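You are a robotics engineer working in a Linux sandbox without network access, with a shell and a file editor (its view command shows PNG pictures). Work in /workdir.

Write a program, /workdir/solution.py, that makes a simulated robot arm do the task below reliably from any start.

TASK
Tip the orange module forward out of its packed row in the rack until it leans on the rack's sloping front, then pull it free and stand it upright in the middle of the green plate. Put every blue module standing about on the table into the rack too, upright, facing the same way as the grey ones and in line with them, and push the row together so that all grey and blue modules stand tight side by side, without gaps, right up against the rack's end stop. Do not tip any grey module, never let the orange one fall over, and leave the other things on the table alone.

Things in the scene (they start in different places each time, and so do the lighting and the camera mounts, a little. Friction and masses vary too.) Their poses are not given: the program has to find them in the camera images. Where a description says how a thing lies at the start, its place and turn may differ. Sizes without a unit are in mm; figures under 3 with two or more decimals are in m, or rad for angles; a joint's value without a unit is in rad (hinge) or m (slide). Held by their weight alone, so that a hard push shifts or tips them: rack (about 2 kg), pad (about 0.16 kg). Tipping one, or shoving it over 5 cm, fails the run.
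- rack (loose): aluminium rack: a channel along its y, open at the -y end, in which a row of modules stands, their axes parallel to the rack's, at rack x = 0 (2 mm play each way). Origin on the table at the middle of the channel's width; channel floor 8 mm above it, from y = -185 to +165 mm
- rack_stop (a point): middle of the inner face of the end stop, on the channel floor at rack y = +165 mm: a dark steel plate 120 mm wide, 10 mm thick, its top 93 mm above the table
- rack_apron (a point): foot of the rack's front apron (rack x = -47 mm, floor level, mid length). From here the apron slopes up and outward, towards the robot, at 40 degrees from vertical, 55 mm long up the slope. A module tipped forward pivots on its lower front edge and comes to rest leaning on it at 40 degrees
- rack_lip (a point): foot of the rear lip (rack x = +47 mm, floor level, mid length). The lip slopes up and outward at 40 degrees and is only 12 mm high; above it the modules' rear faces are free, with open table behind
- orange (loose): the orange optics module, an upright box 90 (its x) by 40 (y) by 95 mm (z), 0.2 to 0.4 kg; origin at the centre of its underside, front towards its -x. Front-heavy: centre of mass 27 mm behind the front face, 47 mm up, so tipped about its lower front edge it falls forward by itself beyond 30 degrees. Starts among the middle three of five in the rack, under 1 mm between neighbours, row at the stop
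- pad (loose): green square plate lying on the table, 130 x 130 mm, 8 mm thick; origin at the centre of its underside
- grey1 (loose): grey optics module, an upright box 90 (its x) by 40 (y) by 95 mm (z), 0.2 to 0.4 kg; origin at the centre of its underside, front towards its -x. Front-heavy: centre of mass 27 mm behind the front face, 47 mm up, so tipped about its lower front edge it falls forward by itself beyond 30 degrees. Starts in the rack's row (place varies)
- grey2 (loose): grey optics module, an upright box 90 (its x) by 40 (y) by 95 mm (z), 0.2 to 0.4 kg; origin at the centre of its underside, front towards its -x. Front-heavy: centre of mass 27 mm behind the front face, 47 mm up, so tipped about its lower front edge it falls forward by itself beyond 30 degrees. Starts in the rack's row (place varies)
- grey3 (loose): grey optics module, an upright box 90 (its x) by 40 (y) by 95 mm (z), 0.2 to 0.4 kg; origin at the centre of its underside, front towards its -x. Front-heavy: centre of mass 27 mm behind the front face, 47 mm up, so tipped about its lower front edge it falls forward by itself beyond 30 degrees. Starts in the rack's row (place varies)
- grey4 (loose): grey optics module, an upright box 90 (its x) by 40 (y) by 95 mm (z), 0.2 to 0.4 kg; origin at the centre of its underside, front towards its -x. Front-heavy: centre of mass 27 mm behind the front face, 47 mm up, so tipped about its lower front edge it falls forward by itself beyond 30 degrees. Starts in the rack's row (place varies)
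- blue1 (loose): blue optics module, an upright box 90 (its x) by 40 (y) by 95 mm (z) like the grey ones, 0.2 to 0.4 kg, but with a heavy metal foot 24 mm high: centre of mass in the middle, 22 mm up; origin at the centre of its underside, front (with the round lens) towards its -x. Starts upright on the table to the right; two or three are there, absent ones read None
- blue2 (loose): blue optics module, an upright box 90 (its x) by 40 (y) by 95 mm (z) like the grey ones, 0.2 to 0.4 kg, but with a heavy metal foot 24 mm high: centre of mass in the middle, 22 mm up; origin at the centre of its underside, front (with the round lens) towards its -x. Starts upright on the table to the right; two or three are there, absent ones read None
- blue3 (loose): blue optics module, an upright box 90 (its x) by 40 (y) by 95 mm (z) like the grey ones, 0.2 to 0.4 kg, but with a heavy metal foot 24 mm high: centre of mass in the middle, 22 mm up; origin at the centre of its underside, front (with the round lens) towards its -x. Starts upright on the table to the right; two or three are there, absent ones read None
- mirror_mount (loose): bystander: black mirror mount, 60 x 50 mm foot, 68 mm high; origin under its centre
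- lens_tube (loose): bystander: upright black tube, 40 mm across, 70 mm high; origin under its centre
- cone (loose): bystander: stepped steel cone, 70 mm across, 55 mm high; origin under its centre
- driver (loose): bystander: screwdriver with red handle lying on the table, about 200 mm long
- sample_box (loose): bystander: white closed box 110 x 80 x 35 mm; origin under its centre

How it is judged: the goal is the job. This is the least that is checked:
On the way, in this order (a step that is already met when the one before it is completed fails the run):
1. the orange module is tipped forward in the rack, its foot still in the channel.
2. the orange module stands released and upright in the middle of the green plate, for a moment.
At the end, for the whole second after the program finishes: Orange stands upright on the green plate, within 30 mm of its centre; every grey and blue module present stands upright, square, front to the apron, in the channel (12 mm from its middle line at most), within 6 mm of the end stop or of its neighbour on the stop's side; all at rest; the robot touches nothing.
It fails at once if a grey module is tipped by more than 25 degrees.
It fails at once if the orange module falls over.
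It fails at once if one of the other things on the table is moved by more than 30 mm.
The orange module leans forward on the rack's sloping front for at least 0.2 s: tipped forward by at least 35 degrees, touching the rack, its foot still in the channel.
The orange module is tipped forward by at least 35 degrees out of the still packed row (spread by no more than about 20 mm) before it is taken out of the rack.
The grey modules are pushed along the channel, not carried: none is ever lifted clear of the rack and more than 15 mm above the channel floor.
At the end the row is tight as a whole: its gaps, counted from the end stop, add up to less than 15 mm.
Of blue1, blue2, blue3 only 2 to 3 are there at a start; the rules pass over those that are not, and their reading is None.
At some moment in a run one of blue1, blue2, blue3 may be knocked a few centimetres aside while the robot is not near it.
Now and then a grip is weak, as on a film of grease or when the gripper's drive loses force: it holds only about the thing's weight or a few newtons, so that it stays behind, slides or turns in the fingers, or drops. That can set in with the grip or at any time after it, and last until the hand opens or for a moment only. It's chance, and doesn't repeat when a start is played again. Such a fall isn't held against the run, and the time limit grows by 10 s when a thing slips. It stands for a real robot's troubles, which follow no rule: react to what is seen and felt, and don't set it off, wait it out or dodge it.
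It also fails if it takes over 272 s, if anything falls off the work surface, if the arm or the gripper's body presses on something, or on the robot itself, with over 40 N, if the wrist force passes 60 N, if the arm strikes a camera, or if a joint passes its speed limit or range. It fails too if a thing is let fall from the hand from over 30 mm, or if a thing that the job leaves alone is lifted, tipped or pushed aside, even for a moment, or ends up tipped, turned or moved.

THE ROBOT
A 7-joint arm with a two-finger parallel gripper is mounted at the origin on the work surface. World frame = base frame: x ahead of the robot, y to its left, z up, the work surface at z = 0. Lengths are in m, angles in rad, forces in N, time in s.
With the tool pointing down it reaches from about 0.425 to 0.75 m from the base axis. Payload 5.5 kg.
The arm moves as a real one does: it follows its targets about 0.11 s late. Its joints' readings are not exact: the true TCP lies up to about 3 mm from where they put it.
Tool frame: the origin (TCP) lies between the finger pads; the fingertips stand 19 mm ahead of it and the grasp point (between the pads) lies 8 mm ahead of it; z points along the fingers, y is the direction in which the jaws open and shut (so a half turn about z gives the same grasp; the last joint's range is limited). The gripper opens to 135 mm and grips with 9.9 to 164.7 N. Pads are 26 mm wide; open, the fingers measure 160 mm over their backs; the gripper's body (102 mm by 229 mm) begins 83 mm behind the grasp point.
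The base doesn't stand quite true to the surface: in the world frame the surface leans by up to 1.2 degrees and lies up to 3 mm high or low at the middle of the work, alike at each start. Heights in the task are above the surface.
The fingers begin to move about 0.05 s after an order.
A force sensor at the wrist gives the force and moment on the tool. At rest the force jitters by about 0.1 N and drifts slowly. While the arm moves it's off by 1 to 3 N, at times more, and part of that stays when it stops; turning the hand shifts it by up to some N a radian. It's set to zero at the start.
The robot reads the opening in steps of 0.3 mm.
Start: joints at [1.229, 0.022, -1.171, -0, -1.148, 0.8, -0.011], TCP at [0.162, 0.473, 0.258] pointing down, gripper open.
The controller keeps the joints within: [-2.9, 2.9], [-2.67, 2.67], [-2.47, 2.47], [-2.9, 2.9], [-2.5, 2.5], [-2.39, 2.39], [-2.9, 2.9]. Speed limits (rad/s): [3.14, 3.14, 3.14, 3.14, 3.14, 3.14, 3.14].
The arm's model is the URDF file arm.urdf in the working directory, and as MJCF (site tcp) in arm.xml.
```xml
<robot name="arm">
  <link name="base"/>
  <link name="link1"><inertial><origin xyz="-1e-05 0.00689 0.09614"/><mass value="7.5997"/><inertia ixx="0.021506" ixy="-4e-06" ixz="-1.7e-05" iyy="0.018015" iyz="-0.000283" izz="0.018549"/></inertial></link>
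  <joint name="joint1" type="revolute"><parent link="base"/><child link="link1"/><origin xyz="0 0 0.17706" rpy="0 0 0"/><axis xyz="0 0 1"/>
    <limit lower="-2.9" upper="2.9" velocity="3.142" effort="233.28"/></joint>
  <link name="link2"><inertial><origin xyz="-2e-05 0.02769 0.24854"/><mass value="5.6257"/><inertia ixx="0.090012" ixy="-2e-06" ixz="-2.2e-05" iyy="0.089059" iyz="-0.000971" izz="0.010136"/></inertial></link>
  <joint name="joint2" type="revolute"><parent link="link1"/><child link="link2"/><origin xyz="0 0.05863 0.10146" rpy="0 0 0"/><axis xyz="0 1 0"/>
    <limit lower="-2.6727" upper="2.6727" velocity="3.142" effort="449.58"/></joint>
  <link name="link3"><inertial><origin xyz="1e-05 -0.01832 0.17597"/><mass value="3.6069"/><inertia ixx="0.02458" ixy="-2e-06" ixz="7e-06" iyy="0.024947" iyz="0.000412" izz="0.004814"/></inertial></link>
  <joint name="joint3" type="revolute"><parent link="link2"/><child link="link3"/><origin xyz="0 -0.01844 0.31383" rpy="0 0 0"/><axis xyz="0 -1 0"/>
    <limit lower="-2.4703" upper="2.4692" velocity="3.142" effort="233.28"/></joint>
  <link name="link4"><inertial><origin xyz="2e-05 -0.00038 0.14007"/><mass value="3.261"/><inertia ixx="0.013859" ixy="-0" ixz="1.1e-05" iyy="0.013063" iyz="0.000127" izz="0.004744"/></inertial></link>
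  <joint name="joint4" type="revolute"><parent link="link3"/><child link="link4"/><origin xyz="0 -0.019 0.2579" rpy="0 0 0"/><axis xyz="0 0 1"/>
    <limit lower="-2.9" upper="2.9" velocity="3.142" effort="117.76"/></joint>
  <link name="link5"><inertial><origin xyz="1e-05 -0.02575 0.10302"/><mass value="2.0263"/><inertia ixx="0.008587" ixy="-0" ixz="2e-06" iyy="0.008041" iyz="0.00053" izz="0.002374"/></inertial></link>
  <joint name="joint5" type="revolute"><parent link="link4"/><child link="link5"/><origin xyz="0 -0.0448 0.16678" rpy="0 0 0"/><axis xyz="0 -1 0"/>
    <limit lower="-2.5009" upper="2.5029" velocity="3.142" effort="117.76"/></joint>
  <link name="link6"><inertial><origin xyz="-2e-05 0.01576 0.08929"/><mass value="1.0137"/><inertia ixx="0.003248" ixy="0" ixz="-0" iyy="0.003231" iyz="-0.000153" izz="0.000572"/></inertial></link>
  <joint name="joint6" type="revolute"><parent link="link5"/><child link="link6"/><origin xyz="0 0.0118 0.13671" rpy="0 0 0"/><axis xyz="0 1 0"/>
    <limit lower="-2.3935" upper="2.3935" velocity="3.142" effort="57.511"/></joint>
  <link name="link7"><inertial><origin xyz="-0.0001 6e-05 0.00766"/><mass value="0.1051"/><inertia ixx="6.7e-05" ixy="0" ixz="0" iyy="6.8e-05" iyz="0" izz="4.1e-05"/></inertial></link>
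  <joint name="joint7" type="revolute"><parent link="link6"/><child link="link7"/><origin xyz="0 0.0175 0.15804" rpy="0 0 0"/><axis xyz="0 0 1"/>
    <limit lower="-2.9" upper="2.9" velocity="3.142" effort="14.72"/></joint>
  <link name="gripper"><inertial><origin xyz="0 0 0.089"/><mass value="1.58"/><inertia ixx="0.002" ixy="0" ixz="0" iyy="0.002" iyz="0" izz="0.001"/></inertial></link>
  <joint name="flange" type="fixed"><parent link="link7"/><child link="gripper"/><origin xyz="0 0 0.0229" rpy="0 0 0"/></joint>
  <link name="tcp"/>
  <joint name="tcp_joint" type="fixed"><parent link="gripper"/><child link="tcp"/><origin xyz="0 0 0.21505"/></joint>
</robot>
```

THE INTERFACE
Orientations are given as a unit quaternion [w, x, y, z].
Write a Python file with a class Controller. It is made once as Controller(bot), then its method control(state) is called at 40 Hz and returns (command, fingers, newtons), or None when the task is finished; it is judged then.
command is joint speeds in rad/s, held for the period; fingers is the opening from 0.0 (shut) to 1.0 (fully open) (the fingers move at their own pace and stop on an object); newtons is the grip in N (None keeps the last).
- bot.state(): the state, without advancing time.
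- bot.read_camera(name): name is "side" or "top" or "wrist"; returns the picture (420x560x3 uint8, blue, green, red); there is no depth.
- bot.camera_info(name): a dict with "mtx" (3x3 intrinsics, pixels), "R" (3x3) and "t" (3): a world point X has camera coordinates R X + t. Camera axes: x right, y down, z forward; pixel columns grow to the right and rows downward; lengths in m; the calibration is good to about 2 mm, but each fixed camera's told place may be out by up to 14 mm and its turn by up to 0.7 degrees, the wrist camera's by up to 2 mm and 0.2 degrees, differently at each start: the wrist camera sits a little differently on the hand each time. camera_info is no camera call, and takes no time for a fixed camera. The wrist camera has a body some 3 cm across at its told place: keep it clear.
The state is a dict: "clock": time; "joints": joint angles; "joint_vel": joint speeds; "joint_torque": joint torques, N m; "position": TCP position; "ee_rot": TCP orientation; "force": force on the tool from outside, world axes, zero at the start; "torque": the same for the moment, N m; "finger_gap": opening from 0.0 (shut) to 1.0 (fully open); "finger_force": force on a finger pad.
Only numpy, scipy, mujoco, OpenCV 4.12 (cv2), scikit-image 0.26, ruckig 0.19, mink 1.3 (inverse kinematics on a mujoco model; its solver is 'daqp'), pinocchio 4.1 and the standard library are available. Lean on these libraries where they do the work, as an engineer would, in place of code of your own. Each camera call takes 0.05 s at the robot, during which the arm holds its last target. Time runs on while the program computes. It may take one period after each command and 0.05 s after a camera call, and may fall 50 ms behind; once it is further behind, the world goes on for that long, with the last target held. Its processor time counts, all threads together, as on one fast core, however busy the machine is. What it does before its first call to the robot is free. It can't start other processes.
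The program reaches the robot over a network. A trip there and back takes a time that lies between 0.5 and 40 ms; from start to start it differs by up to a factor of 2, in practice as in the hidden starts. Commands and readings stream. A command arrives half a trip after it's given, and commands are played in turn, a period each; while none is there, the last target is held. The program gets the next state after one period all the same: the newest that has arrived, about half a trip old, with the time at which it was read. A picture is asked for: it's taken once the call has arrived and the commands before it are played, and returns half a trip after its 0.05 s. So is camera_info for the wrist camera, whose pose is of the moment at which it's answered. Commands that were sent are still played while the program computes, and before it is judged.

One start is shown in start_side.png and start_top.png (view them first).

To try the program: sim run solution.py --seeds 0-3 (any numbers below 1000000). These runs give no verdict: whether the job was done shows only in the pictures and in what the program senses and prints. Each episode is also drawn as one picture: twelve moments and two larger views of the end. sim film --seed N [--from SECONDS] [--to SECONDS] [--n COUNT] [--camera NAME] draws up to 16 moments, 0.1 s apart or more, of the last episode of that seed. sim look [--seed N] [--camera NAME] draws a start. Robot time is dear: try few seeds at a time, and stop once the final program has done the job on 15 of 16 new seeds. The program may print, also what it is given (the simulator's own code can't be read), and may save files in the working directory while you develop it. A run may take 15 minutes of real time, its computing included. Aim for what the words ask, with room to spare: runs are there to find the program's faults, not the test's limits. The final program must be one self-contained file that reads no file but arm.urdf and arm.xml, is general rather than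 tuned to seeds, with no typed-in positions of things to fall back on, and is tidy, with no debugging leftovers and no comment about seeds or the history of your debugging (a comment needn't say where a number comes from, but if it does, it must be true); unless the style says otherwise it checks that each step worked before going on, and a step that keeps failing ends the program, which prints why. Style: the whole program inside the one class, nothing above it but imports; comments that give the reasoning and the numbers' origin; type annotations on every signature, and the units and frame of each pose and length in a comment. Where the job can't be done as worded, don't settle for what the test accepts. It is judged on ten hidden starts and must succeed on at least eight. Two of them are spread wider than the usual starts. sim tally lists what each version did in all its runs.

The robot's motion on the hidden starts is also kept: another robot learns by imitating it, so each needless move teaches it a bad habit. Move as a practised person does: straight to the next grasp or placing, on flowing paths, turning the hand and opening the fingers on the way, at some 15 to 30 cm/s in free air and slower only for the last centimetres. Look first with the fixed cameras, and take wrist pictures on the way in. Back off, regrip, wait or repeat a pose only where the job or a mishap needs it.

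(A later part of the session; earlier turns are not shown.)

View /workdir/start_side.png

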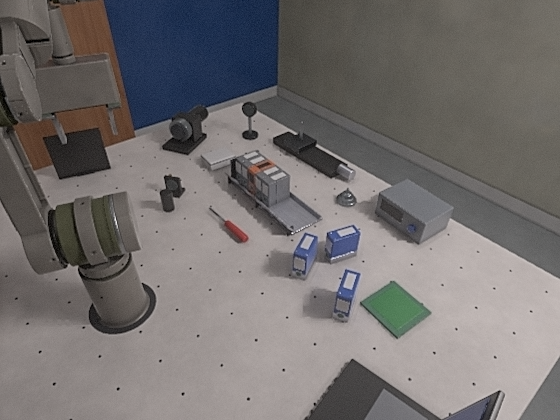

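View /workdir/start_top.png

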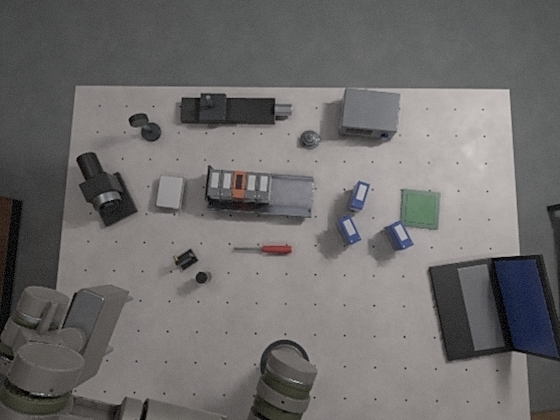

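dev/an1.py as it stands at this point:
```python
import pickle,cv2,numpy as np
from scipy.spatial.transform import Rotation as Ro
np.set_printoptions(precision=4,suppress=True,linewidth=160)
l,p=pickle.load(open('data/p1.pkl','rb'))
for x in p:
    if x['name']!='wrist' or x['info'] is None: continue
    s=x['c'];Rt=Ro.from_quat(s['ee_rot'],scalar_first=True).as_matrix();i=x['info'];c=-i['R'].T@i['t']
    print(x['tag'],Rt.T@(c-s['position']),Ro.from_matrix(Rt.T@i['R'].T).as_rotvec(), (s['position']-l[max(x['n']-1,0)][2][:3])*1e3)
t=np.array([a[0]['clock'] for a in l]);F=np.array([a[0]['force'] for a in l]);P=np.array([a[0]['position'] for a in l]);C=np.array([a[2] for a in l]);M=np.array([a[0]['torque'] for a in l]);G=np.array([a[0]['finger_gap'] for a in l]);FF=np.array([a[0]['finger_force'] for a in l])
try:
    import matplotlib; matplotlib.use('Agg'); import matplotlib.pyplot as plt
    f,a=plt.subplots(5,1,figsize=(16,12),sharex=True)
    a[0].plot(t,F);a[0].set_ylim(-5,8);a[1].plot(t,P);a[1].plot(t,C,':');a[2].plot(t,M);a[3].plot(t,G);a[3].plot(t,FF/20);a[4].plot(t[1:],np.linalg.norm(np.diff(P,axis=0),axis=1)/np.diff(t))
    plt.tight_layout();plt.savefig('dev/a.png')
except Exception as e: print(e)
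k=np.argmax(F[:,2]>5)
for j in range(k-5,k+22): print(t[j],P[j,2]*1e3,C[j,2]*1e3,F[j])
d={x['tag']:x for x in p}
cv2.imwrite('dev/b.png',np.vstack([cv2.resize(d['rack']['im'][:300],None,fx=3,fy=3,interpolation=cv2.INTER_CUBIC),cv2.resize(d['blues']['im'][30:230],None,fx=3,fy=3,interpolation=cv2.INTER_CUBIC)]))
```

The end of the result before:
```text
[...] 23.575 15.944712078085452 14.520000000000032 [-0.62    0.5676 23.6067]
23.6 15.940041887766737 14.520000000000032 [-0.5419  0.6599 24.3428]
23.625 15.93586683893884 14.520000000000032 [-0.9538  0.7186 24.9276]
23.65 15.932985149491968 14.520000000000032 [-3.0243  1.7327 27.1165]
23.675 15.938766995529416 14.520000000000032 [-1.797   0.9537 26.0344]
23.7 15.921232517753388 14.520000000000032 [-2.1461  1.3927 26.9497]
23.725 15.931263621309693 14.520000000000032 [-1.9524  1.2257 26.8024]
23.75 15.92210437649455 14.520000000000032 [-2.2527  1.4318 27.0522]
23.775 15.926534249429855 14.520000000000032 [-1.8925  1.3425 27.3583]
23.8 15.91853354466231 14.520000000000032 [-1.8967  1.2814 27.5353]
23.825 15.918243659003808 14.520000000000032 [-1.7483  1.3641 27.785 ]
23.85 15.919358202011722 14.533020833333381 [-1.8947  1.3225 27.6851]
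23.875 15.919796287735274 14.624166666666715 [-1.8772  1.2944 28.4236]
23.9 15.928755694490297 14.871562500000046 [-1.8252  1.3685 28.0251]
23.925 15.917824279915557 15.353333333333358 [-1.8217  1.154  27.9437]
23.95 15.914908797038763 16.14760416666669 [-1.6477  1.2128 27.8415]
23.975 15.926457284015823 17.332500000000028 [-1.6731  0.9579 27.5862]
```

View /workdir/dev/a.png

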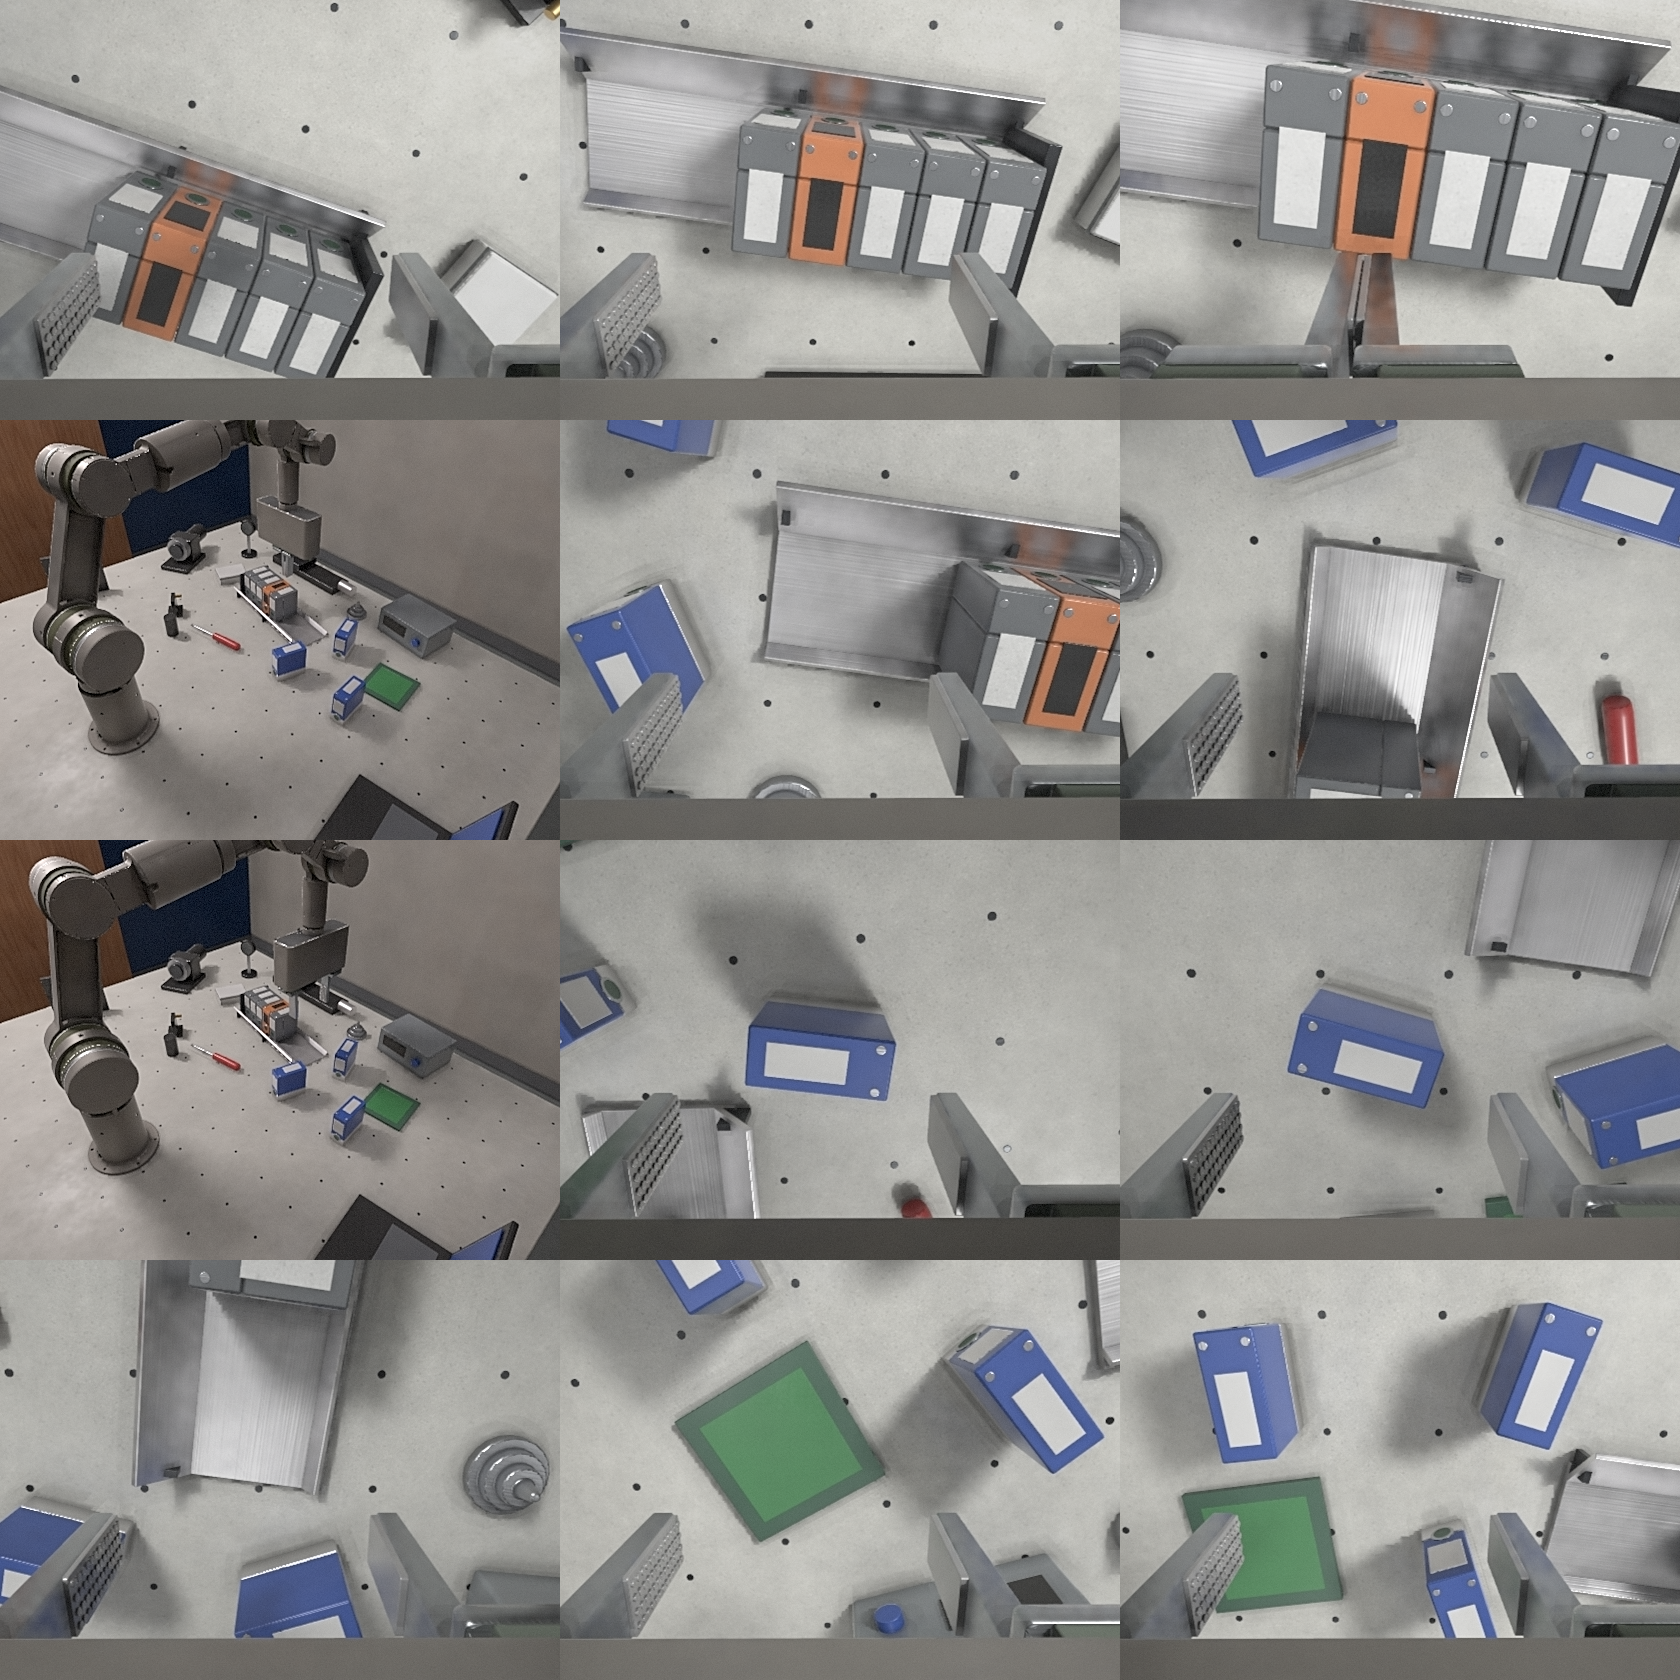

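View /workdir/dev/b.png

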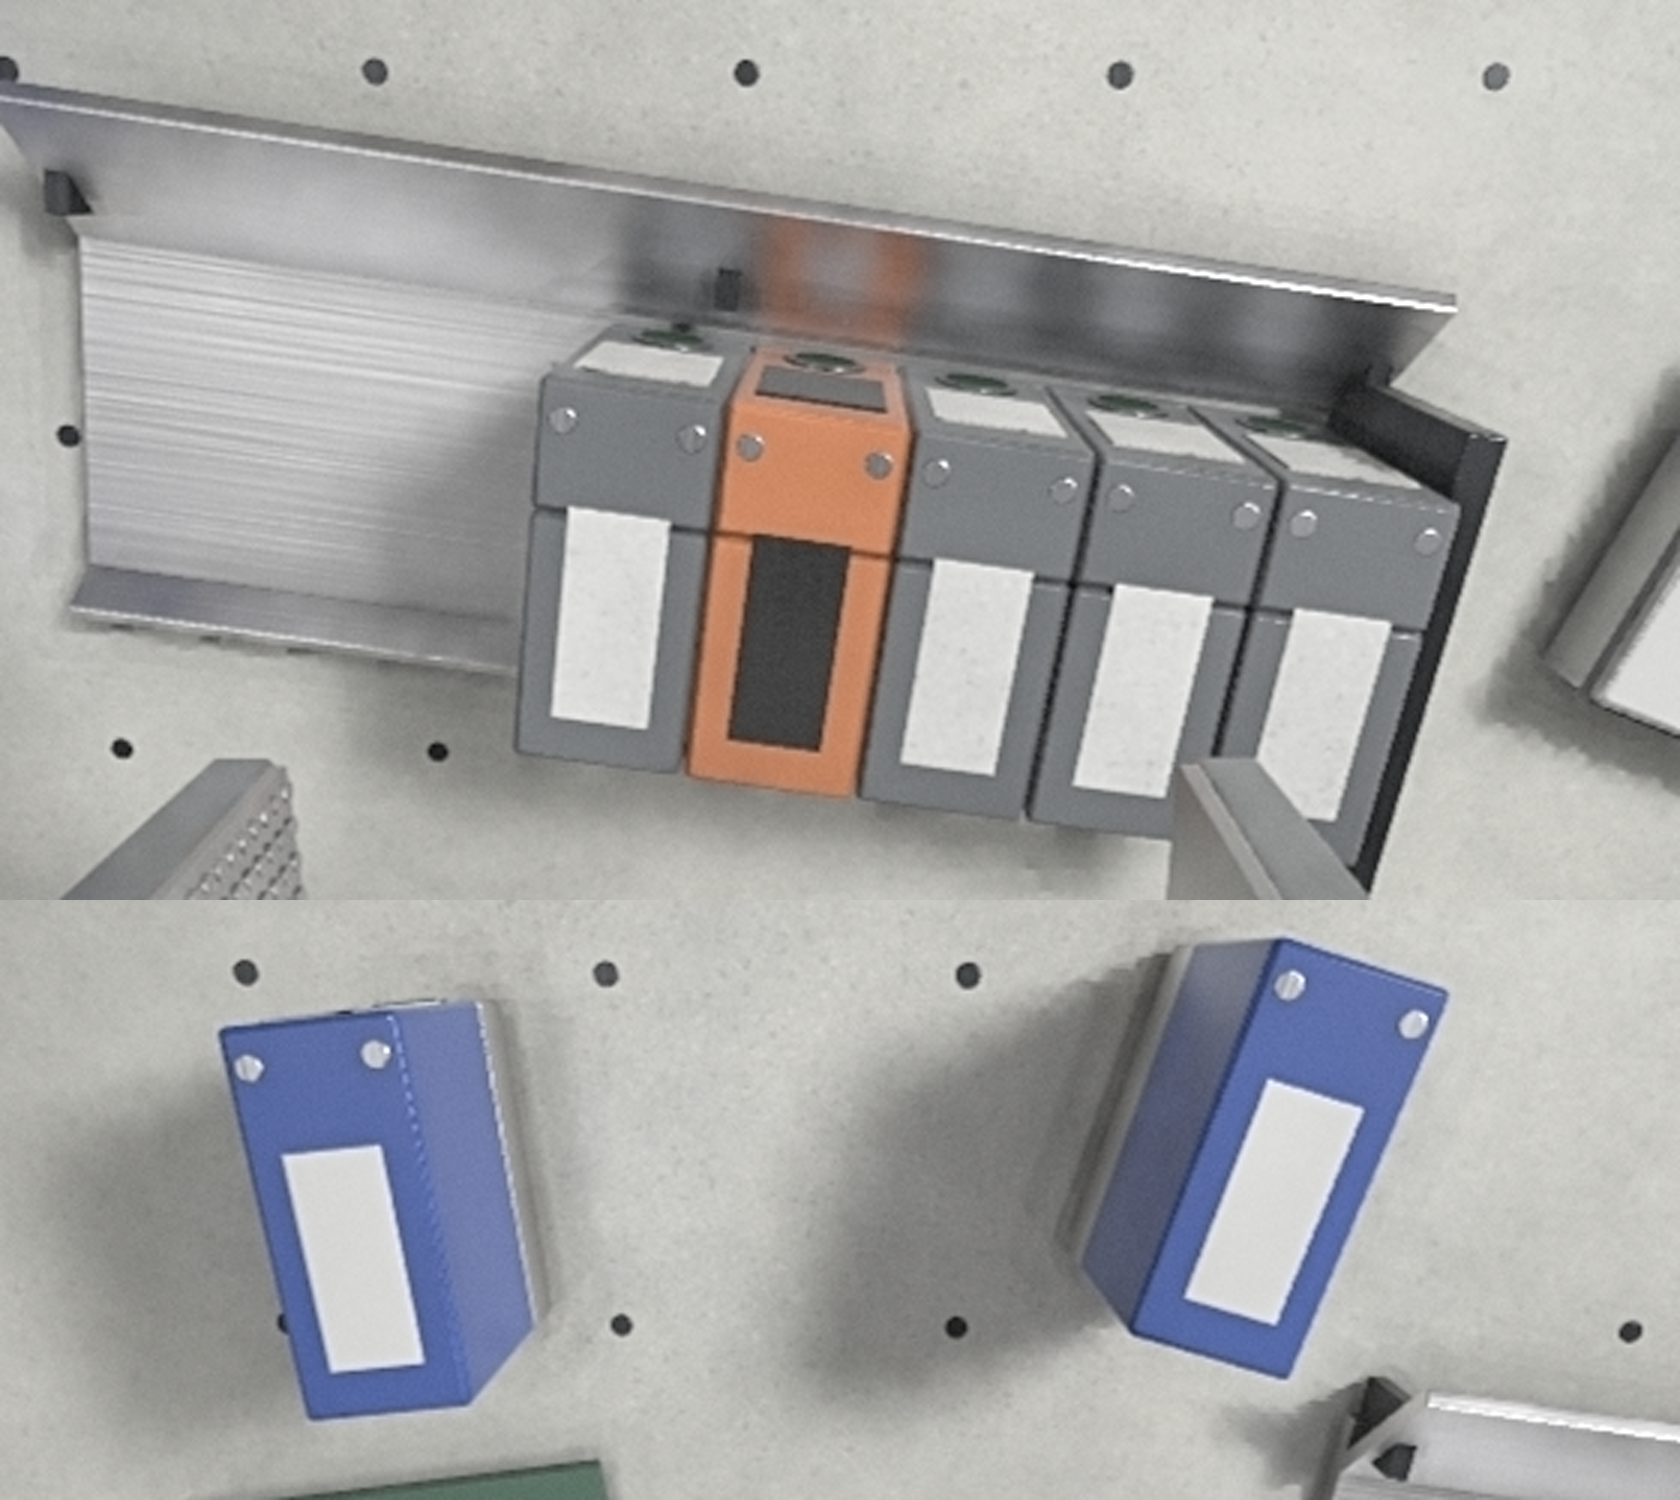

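```bash
cd /workdir; cat > dev/plot.py <<'E'
import numpy as np, cv2
def plot(t,rows,fn,W=1600,H=220,marks=()):
    ims=[];t=np.asarray(t)
    for name,Y,*lim in rows:
        Y=np.asarray(Y,float).reshape(len(t),-1);im=np.full((H,W,3),255,np.uint8)
        lo,hi=lim[0] if lim else (Y.min(),Y.max()+1e-9)
        X=lambda v:60+(v-t[0])/(t[-1]-t[0])*(W-70); Yp=lambda v:H-15-(np.clip(v,lo,hi)-lo)/(hi-lo)*(H-30)
        for v in np.linspace(lo,hi,5): cv2.line(im,(60,int(Yp(v))),(W,int(Yp(v))),(220,)*3);cv2.putText(im,f'{v:.3g}',(2,int(Yp(v))+4),0,.4,(0,0,0))
        st=max(1,int((t[-1]-t[0])/25))
        for v in np.arange(np.ceil(t[0]),t[-1],st): cv2.line(im,(int(X(v)),0),(int(X(v)),H),(220,)*3);cv2.putText(im,f'{v:.0f}',(int(X(v)),H-2),0,.4,(0,0,0))
        for k,c in zip(range(Y.shape[1]),[(0,0,255),(0,160,0),(255,0,0),(0,140,255),(200,0,200),(150,150,0),(0,0,0)]):
            cv2.polylines(im,[np.int32(np.c_[X(t),Yp(Y[:,k])])],False,c,1,cv2.LINE_AA)
        cv2.putText(im,name,(70,12),0,.5,(0,0,0));ims.append(im)
    cv2.imwrite(fn,np.vstack(ims))
E
cat > dev/an2.py <<'E'
import pickle,cv2,numpy as np
from scipy.spatial.transform import Rotation as Ro
from scipy.optimize import least_squares
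from plot import plot
np.set_printoptions(precision=4,suppress=True,linewidth=160)
l,p=pickle.load(open('data/p1.pkl','rb'))
t=np.array([a[0]['clock'] for a in l]);g=lambda k:np.array([a[0][k] for a in l])
plot(t,[('F',g('force'),(-4,4)),('M',g('torque'),(-.4,.4)),('P',g('position')),('g',np.c_[g('finger_gap'),g('finger_force')/20]),('v',np.r_[0,np.linalg.norm(np.diff(g('position'),axis=0),axis=1)/np.maximum(np.diff(t),1e-3)])],'dev/a.png')
d={x['tag']:x for x in p};K=d['w0']['info']['mtx']
def TT(s): return Ro.from_quat(s['ee_rot'],scalar_first=True).as_matrix(),s['position']
Rt,pt=TT(d['w0']['c']);i=d['w0']['info'];Rm=Rt.T@i['R'].T;pm=Rt.T@(-i['R'].T@i['t']-pt)
def holes(im):
    gr=cv2.cvtColor(im,6).astype(np.float32);bg=cv2.medianBlur(gr.astype(np.uint8),21).astype(np.float32)
    m=((gr<0.65*bg)&(bg>110)).astype(np.uint8);n,lab,st,c=cv2.connectedComponentsWithStats(m)
    return np.array([c[k] for k in range(1,n) if 25<st[k,4]<110 and abs(st[k,2]-st[k,3])<3 and st[k,4]>.65*st[k,2]*st[k,3] and 6<c[k][0]<554 and 6<c[k][1]<370])
def bp(uv,s,x):
    R,P=TT(s) if isinstance(s,dict) else s;c=P+R@(pm+x[0:3]);Rc=R@Rm@Ro.from_rotvec(x[3:6]).as_matrix()
    n=(uv-K[:2,2])/K[0,0];n=n*(1+x[9]*(n**2).sum(1,keepdims=True))*(1+x[13]);r=np.c_[n,np.ones(len(n))]@Rc.T
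    N=np.array([-x[7],-x[8],1]);k=(x[6]-N@(c-[.55,-.1,0]))/(r@N);return c+r*k[:,None]
S=[(holes(x['im']),x['b']) for x in p if x['name']=='wrist' and x['info'] is not None]
x0=np.zeros(14);x0[6:9]=[-.002,-.004,.011]
print(bp(*S[1],x0)[:,:2],bp(*S[-1],x0)[:,:2])
def res1(h,s,x):
    P=bp(h,s,x)[:,:2]-x[10:12];P=P@np.array([[1,-x[12]],[x[12],1]]);return (P+.05)%.1-.05
P=np.vstack([bp(*s,x0)[:,:2] for s in S]);x0[10:12]=np.angle(np.exp(2j*np.pi*P/.1).sum(0))/2/np.pi*.1
for free in ([6,7,8,10,11,12],[0,1,2,3,4,5,6,7,8,10,11,12],list(range(13)),list(range(14))):
    def full(y): x=x0.copy();x[free]=y;return x
    f=lambda y:np.r_[np.concatenate([res1(h,s,full(y)).ravel() for h,s in S if len(h)]),full(y)[:3]*.1,full(y)[3:6]*.05]
    r=least_squares(f,x0[free],loss='cauchy',f_scale=.001);x=full(r.x);print(x,np.median(abs(r.fun))*1e3)
for h,s in S:
    if len(h): e=res1(h,s,x);print(len(h),np.median(e,0)*1e3,np.median(abs(e),0)*1e3)
for k in('mov1','mov2'):
    e=d[k];h=holes(e['im']);print(k,[(n,e[n]['clock'],np.median(res1(h,e[n],x),0)*1e3) for n in 'ab'], [(a[0]['clock'],a[0]['position']) for a in l[e['n']-2:e['n']+4]],e['b']['position'])
E
python dev/an2.py
```

View /workdir/dev/a.png

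```text
[[ 0.5016  0.0042]
 [ 0.5019  0.1038]
 [ 0.5024  0.2037]
 [ 0.5027  0.3038]
 [ 0.6009 -0.0956]
 [ 0.7005 -0.0964]
 [ 0.7011  0.0032]
 [ 0.8007  0.0027]
 [ 0.8015  0.1027]
 [ 0.8021  0.2026]] [[ 0.4038 -0.3965]
 [ 0.4043 -0.2968]
 [ 0.4045 -0.1968]
 [ 0.5042 -0.2971]
 [ 0.5046 -0.1971]
 [ 0.5055  0.0032]
 [ 0.6049 -0.0972]
 [ 0.7044 -0.3982]
 [ 0.7048 -0.2977]]
[ 0.      0.      0.      0.      0.      0.      0.0001 -0.0085  0.0065  0.      0.002   0.0033  0.0001  0.    ] 0.978548105875679
[ 0.0015 -0.0003  0.0002  0.0023  0.0008 -0.009  -0.0026 -0.0043  0.0111  0.      0.0004  0.0001  0.005   0.    ] 0.29085884587365385
[ 0.0015 -0.0002  0.0002  0.0027  0.0005 -0.009  -0.0031 -0.0043  0.0108 -0.0048  0.0004  0.0001  0.0049  0.    ] 0.31399639136089896
[-0.0008 -0.0006  0.0004  0.0047  0.0014 -0.009   0.0013 -0.0044  0.011  -0.0062  0.0005  0.0001  0.0049  0.0133] 0.2877518454480893
9 [-0.6401  0.602 ] [0.6401 0.602 ]
10 [-0.5458 -0.098 ] [0.5458 0.1375]
2 [ 0.1894 -0.384 ] [0.1894 0.384 ]
6 [0.0625 0.003 ] [0.1259 0.114 ]
7 [ 0.2576 -0.358 ] [0.2576 0.358 ]
7 [0.0541 0.2867] [0.1567 0.2867]
9 [0.4282 0.3396] [0.4282 0.3396]
9 [ 0.0791 -0.1404] [0.2947 0.1746]
10 [-0.2499 -1.1133] [0.2499 1.1133]
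9 [0.3756 0.0092] [0.3756 0.1697]
mov1 [('a', 2.3333, array([-7.0126,  4.0792])), ('b', 2.4083, array([14.4149, -6.9236]))] [(2.2833, array([0.5266, 0.1836, 0.2281])), (2.3083, array([0.5321, 0.1792, 0.2277])), (2.3333, array([0.5376, 0.1749, 0.2272])), (2.4333, array([0.5583, 0.1589, 0.2255])), (2.4583, array([0.5616, 0.1565, 0.2252])), (2.4833, array([0.5638, 0.1547, 0.2251]))] [0.5539 0.1621 0.226 ]
mov2 [('a', 2.6083, array([-4.4261,  2.9599])), ('b', 2.6833, array([ 8.1573, -4.6094]))] [(2.5583, array([0.572 , 0.147 , 0.2245])), (2.5833, array([0.5762, 0.1437, 0.2242])), (2.6083, array([0.5809, 0.1402, 0.2239])), (2.7083, array([0.5983, 0.1275, 0.2225])), (2.7333, array([0.6007, 0.1257, 0.2222])), (2.7583, array([0.6023, 0.1243, 0.2221]))] [0.5948 0.13   0.2228]
```

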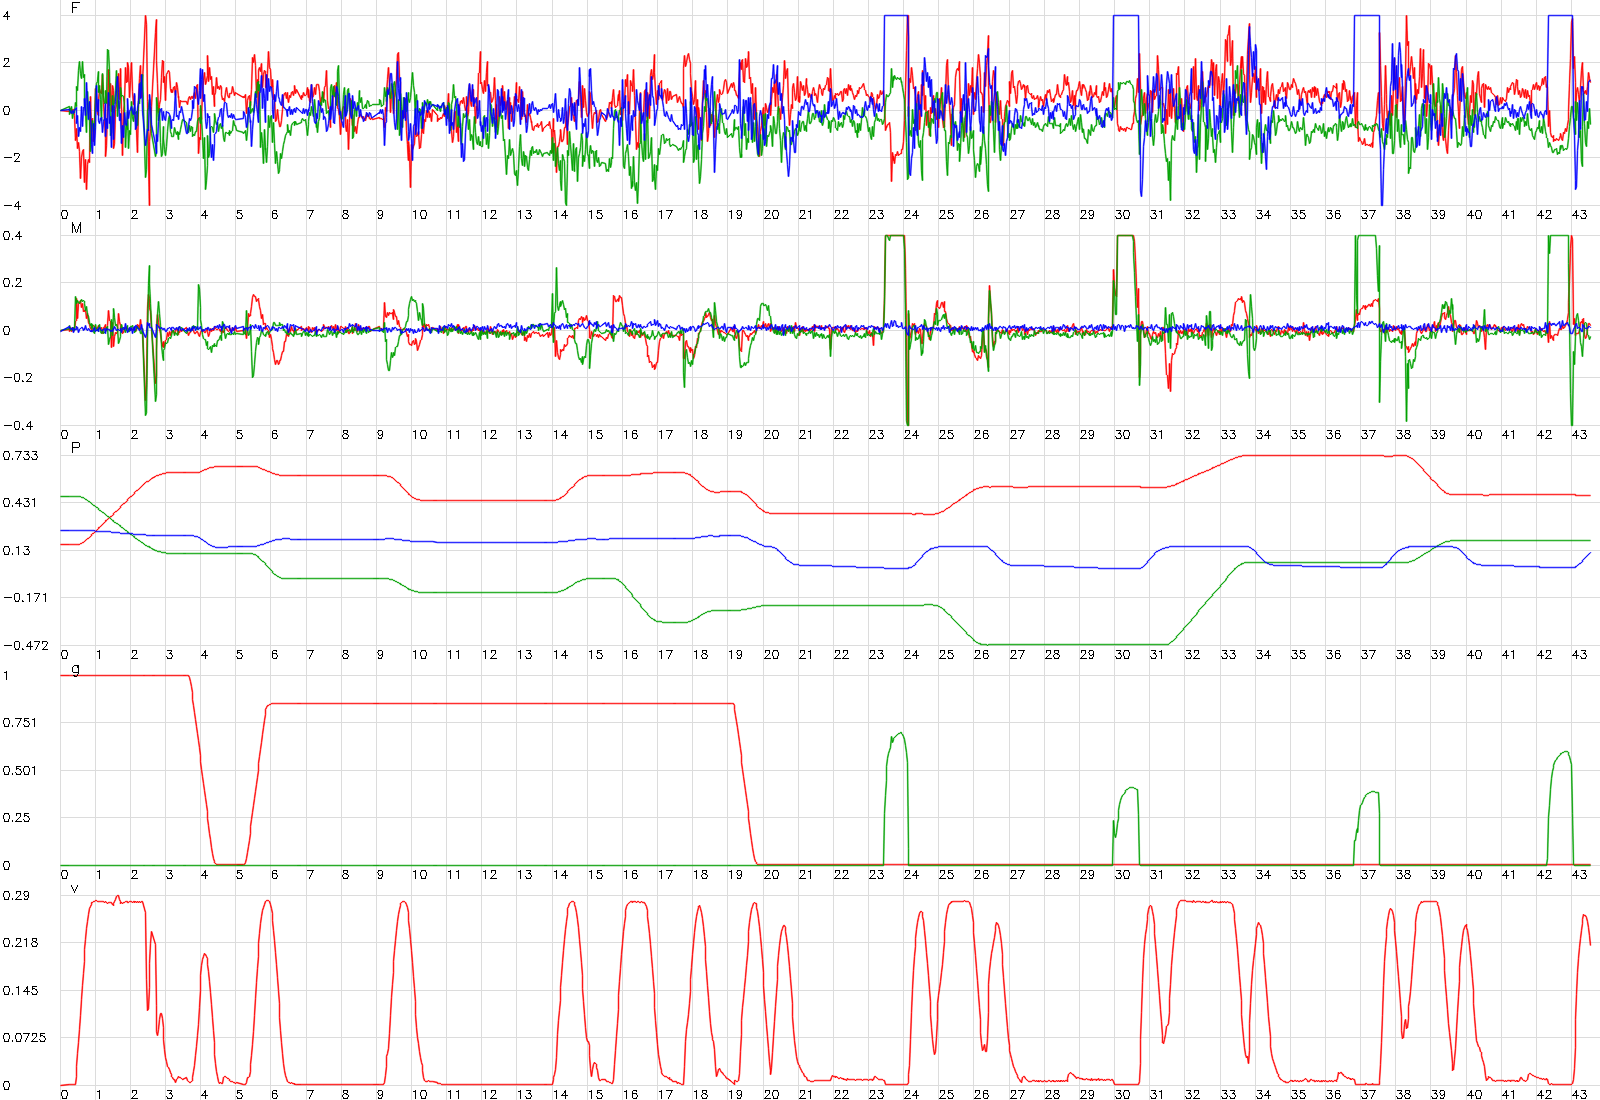

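```bash
cd /workdir; cat > dev/an3.py <<'E'
exec(open('dev/an2.py').read().split('for free in')[0].replace("plot(t,","0 and plot(t,").replace('print(bp','0 and print(bp'))
x=np.array([ 0.0015,-0.0003,0.0002,0.0023,0.0008,-0.009,-0.0026,-0.0043,0.0111])
def rect(tag,o,ex,ey,w,h,s=8):
    e=d[tag];R,P=TT(e['b']);c=P+R@(pm+x[0:3]);Rc=R@Rm@Ro.from_rotvec(x[3:6]).as_matrix()
    H=K@Rc.T@np.c_[ex/s/1e3,ey/s/1e3,o-c]
    return cv2.warpPerspective(e['im'],H,(w*s,h*s),flags=cv2.WARP_INVERSE_MAP|cv2.INTER_CUBIC)
n=np.array([.0043,-.0111,1]);n/=np.linalg.norm(n)
def frame(tag,uv,h,yaw):
    xx=np.r_[x,np.zeros(5)];xx[6]+=h;o=bp(np.array([uv],float),d[tag]['b'],xx)[0]
    ex=np.array([np.cos(yaw),np.sin(yaw),0]);ex-=n*(n@ex);return o,ex,np.cross(n,ex)
def grid(im,s=8):
    for i in range(0,im.shape[1],10*s): cv2.line(im,(i,0),(i,im.shape[0]),(0,255,255),1)
    for i in range(0,im.shape[0],10*s): cv2.line(im,(0,i),(im.shape[1],i),(0,255,255),1)
    return im
o,ex,ey=frame('rack',(263,214),.103,-.112)
A=grid(rect('rack',o-.06*ey-.06*ex,ey,ex,210,105))
o2=o-.055*ex
B=grid(rect('mov1',o2-.04*ey+.01*n,ey,-n,70,110))
o,ex,ey=frame('blue90',(246,225),.095,-.235)
C=grid(rect('blue90',o-.03*ey-.06*ex,ey,ex,70,110))
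o,ex,ey=frame('blues',(336,375),.095,.3)
E_=d['pad']['im'][50:160,380:450];E_=cv2.resize(E_,None,fx=8,fy=8,interpolation=cv2.INTER_CUBIC)
cv2.imwrite('dev/a.png',np.vstack([A,np.hstack([B,C,E_])]))
E
python dev/an3.py
```

View /workdir/dev/a.png

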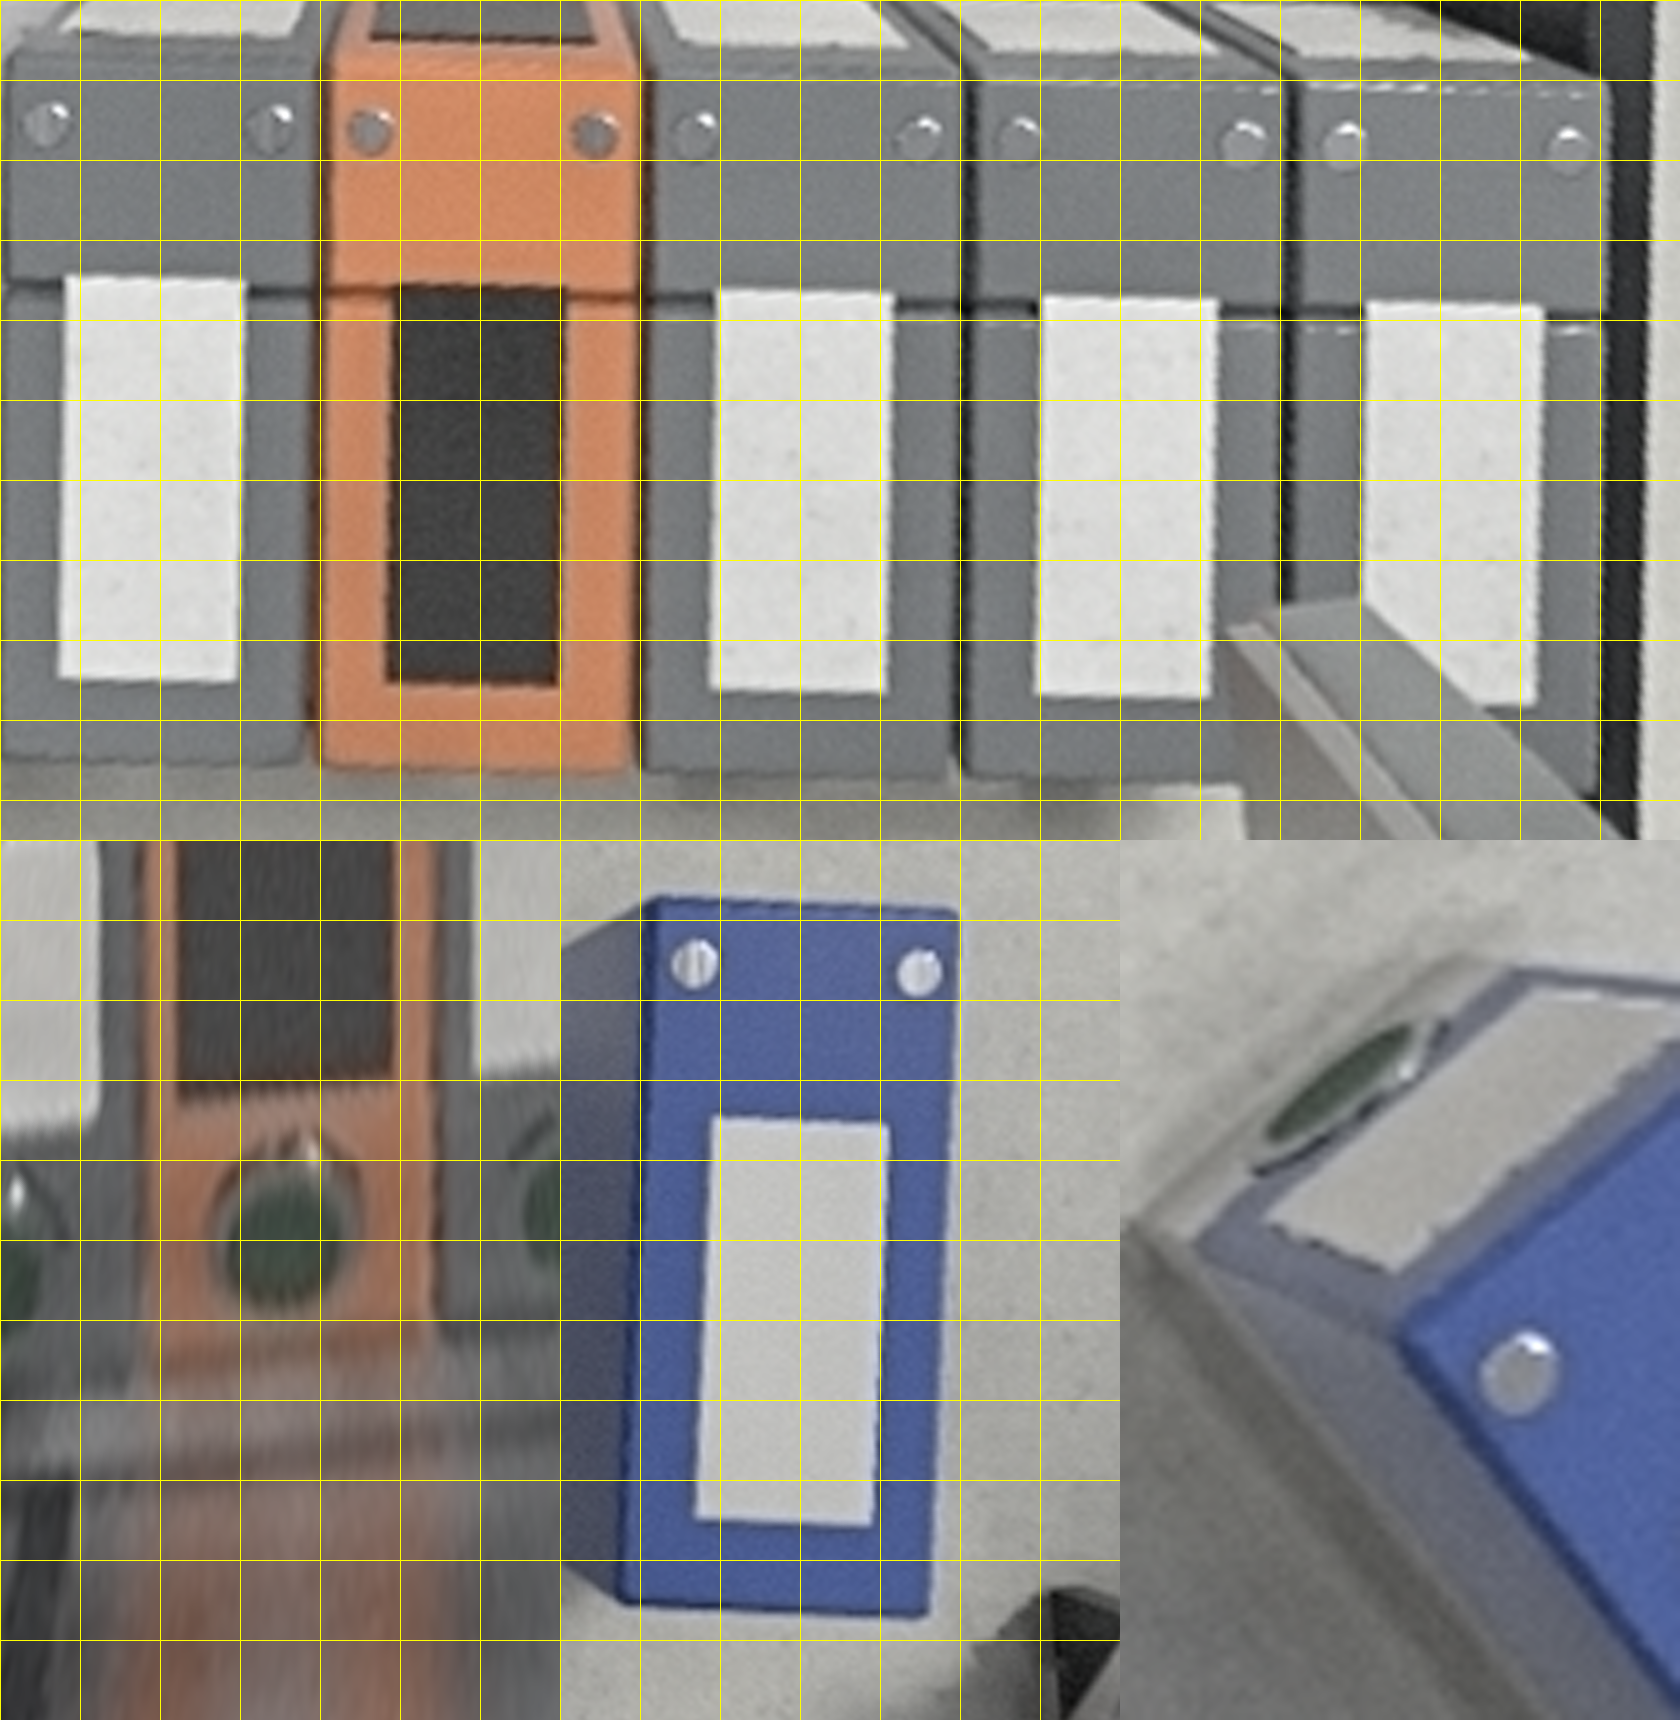

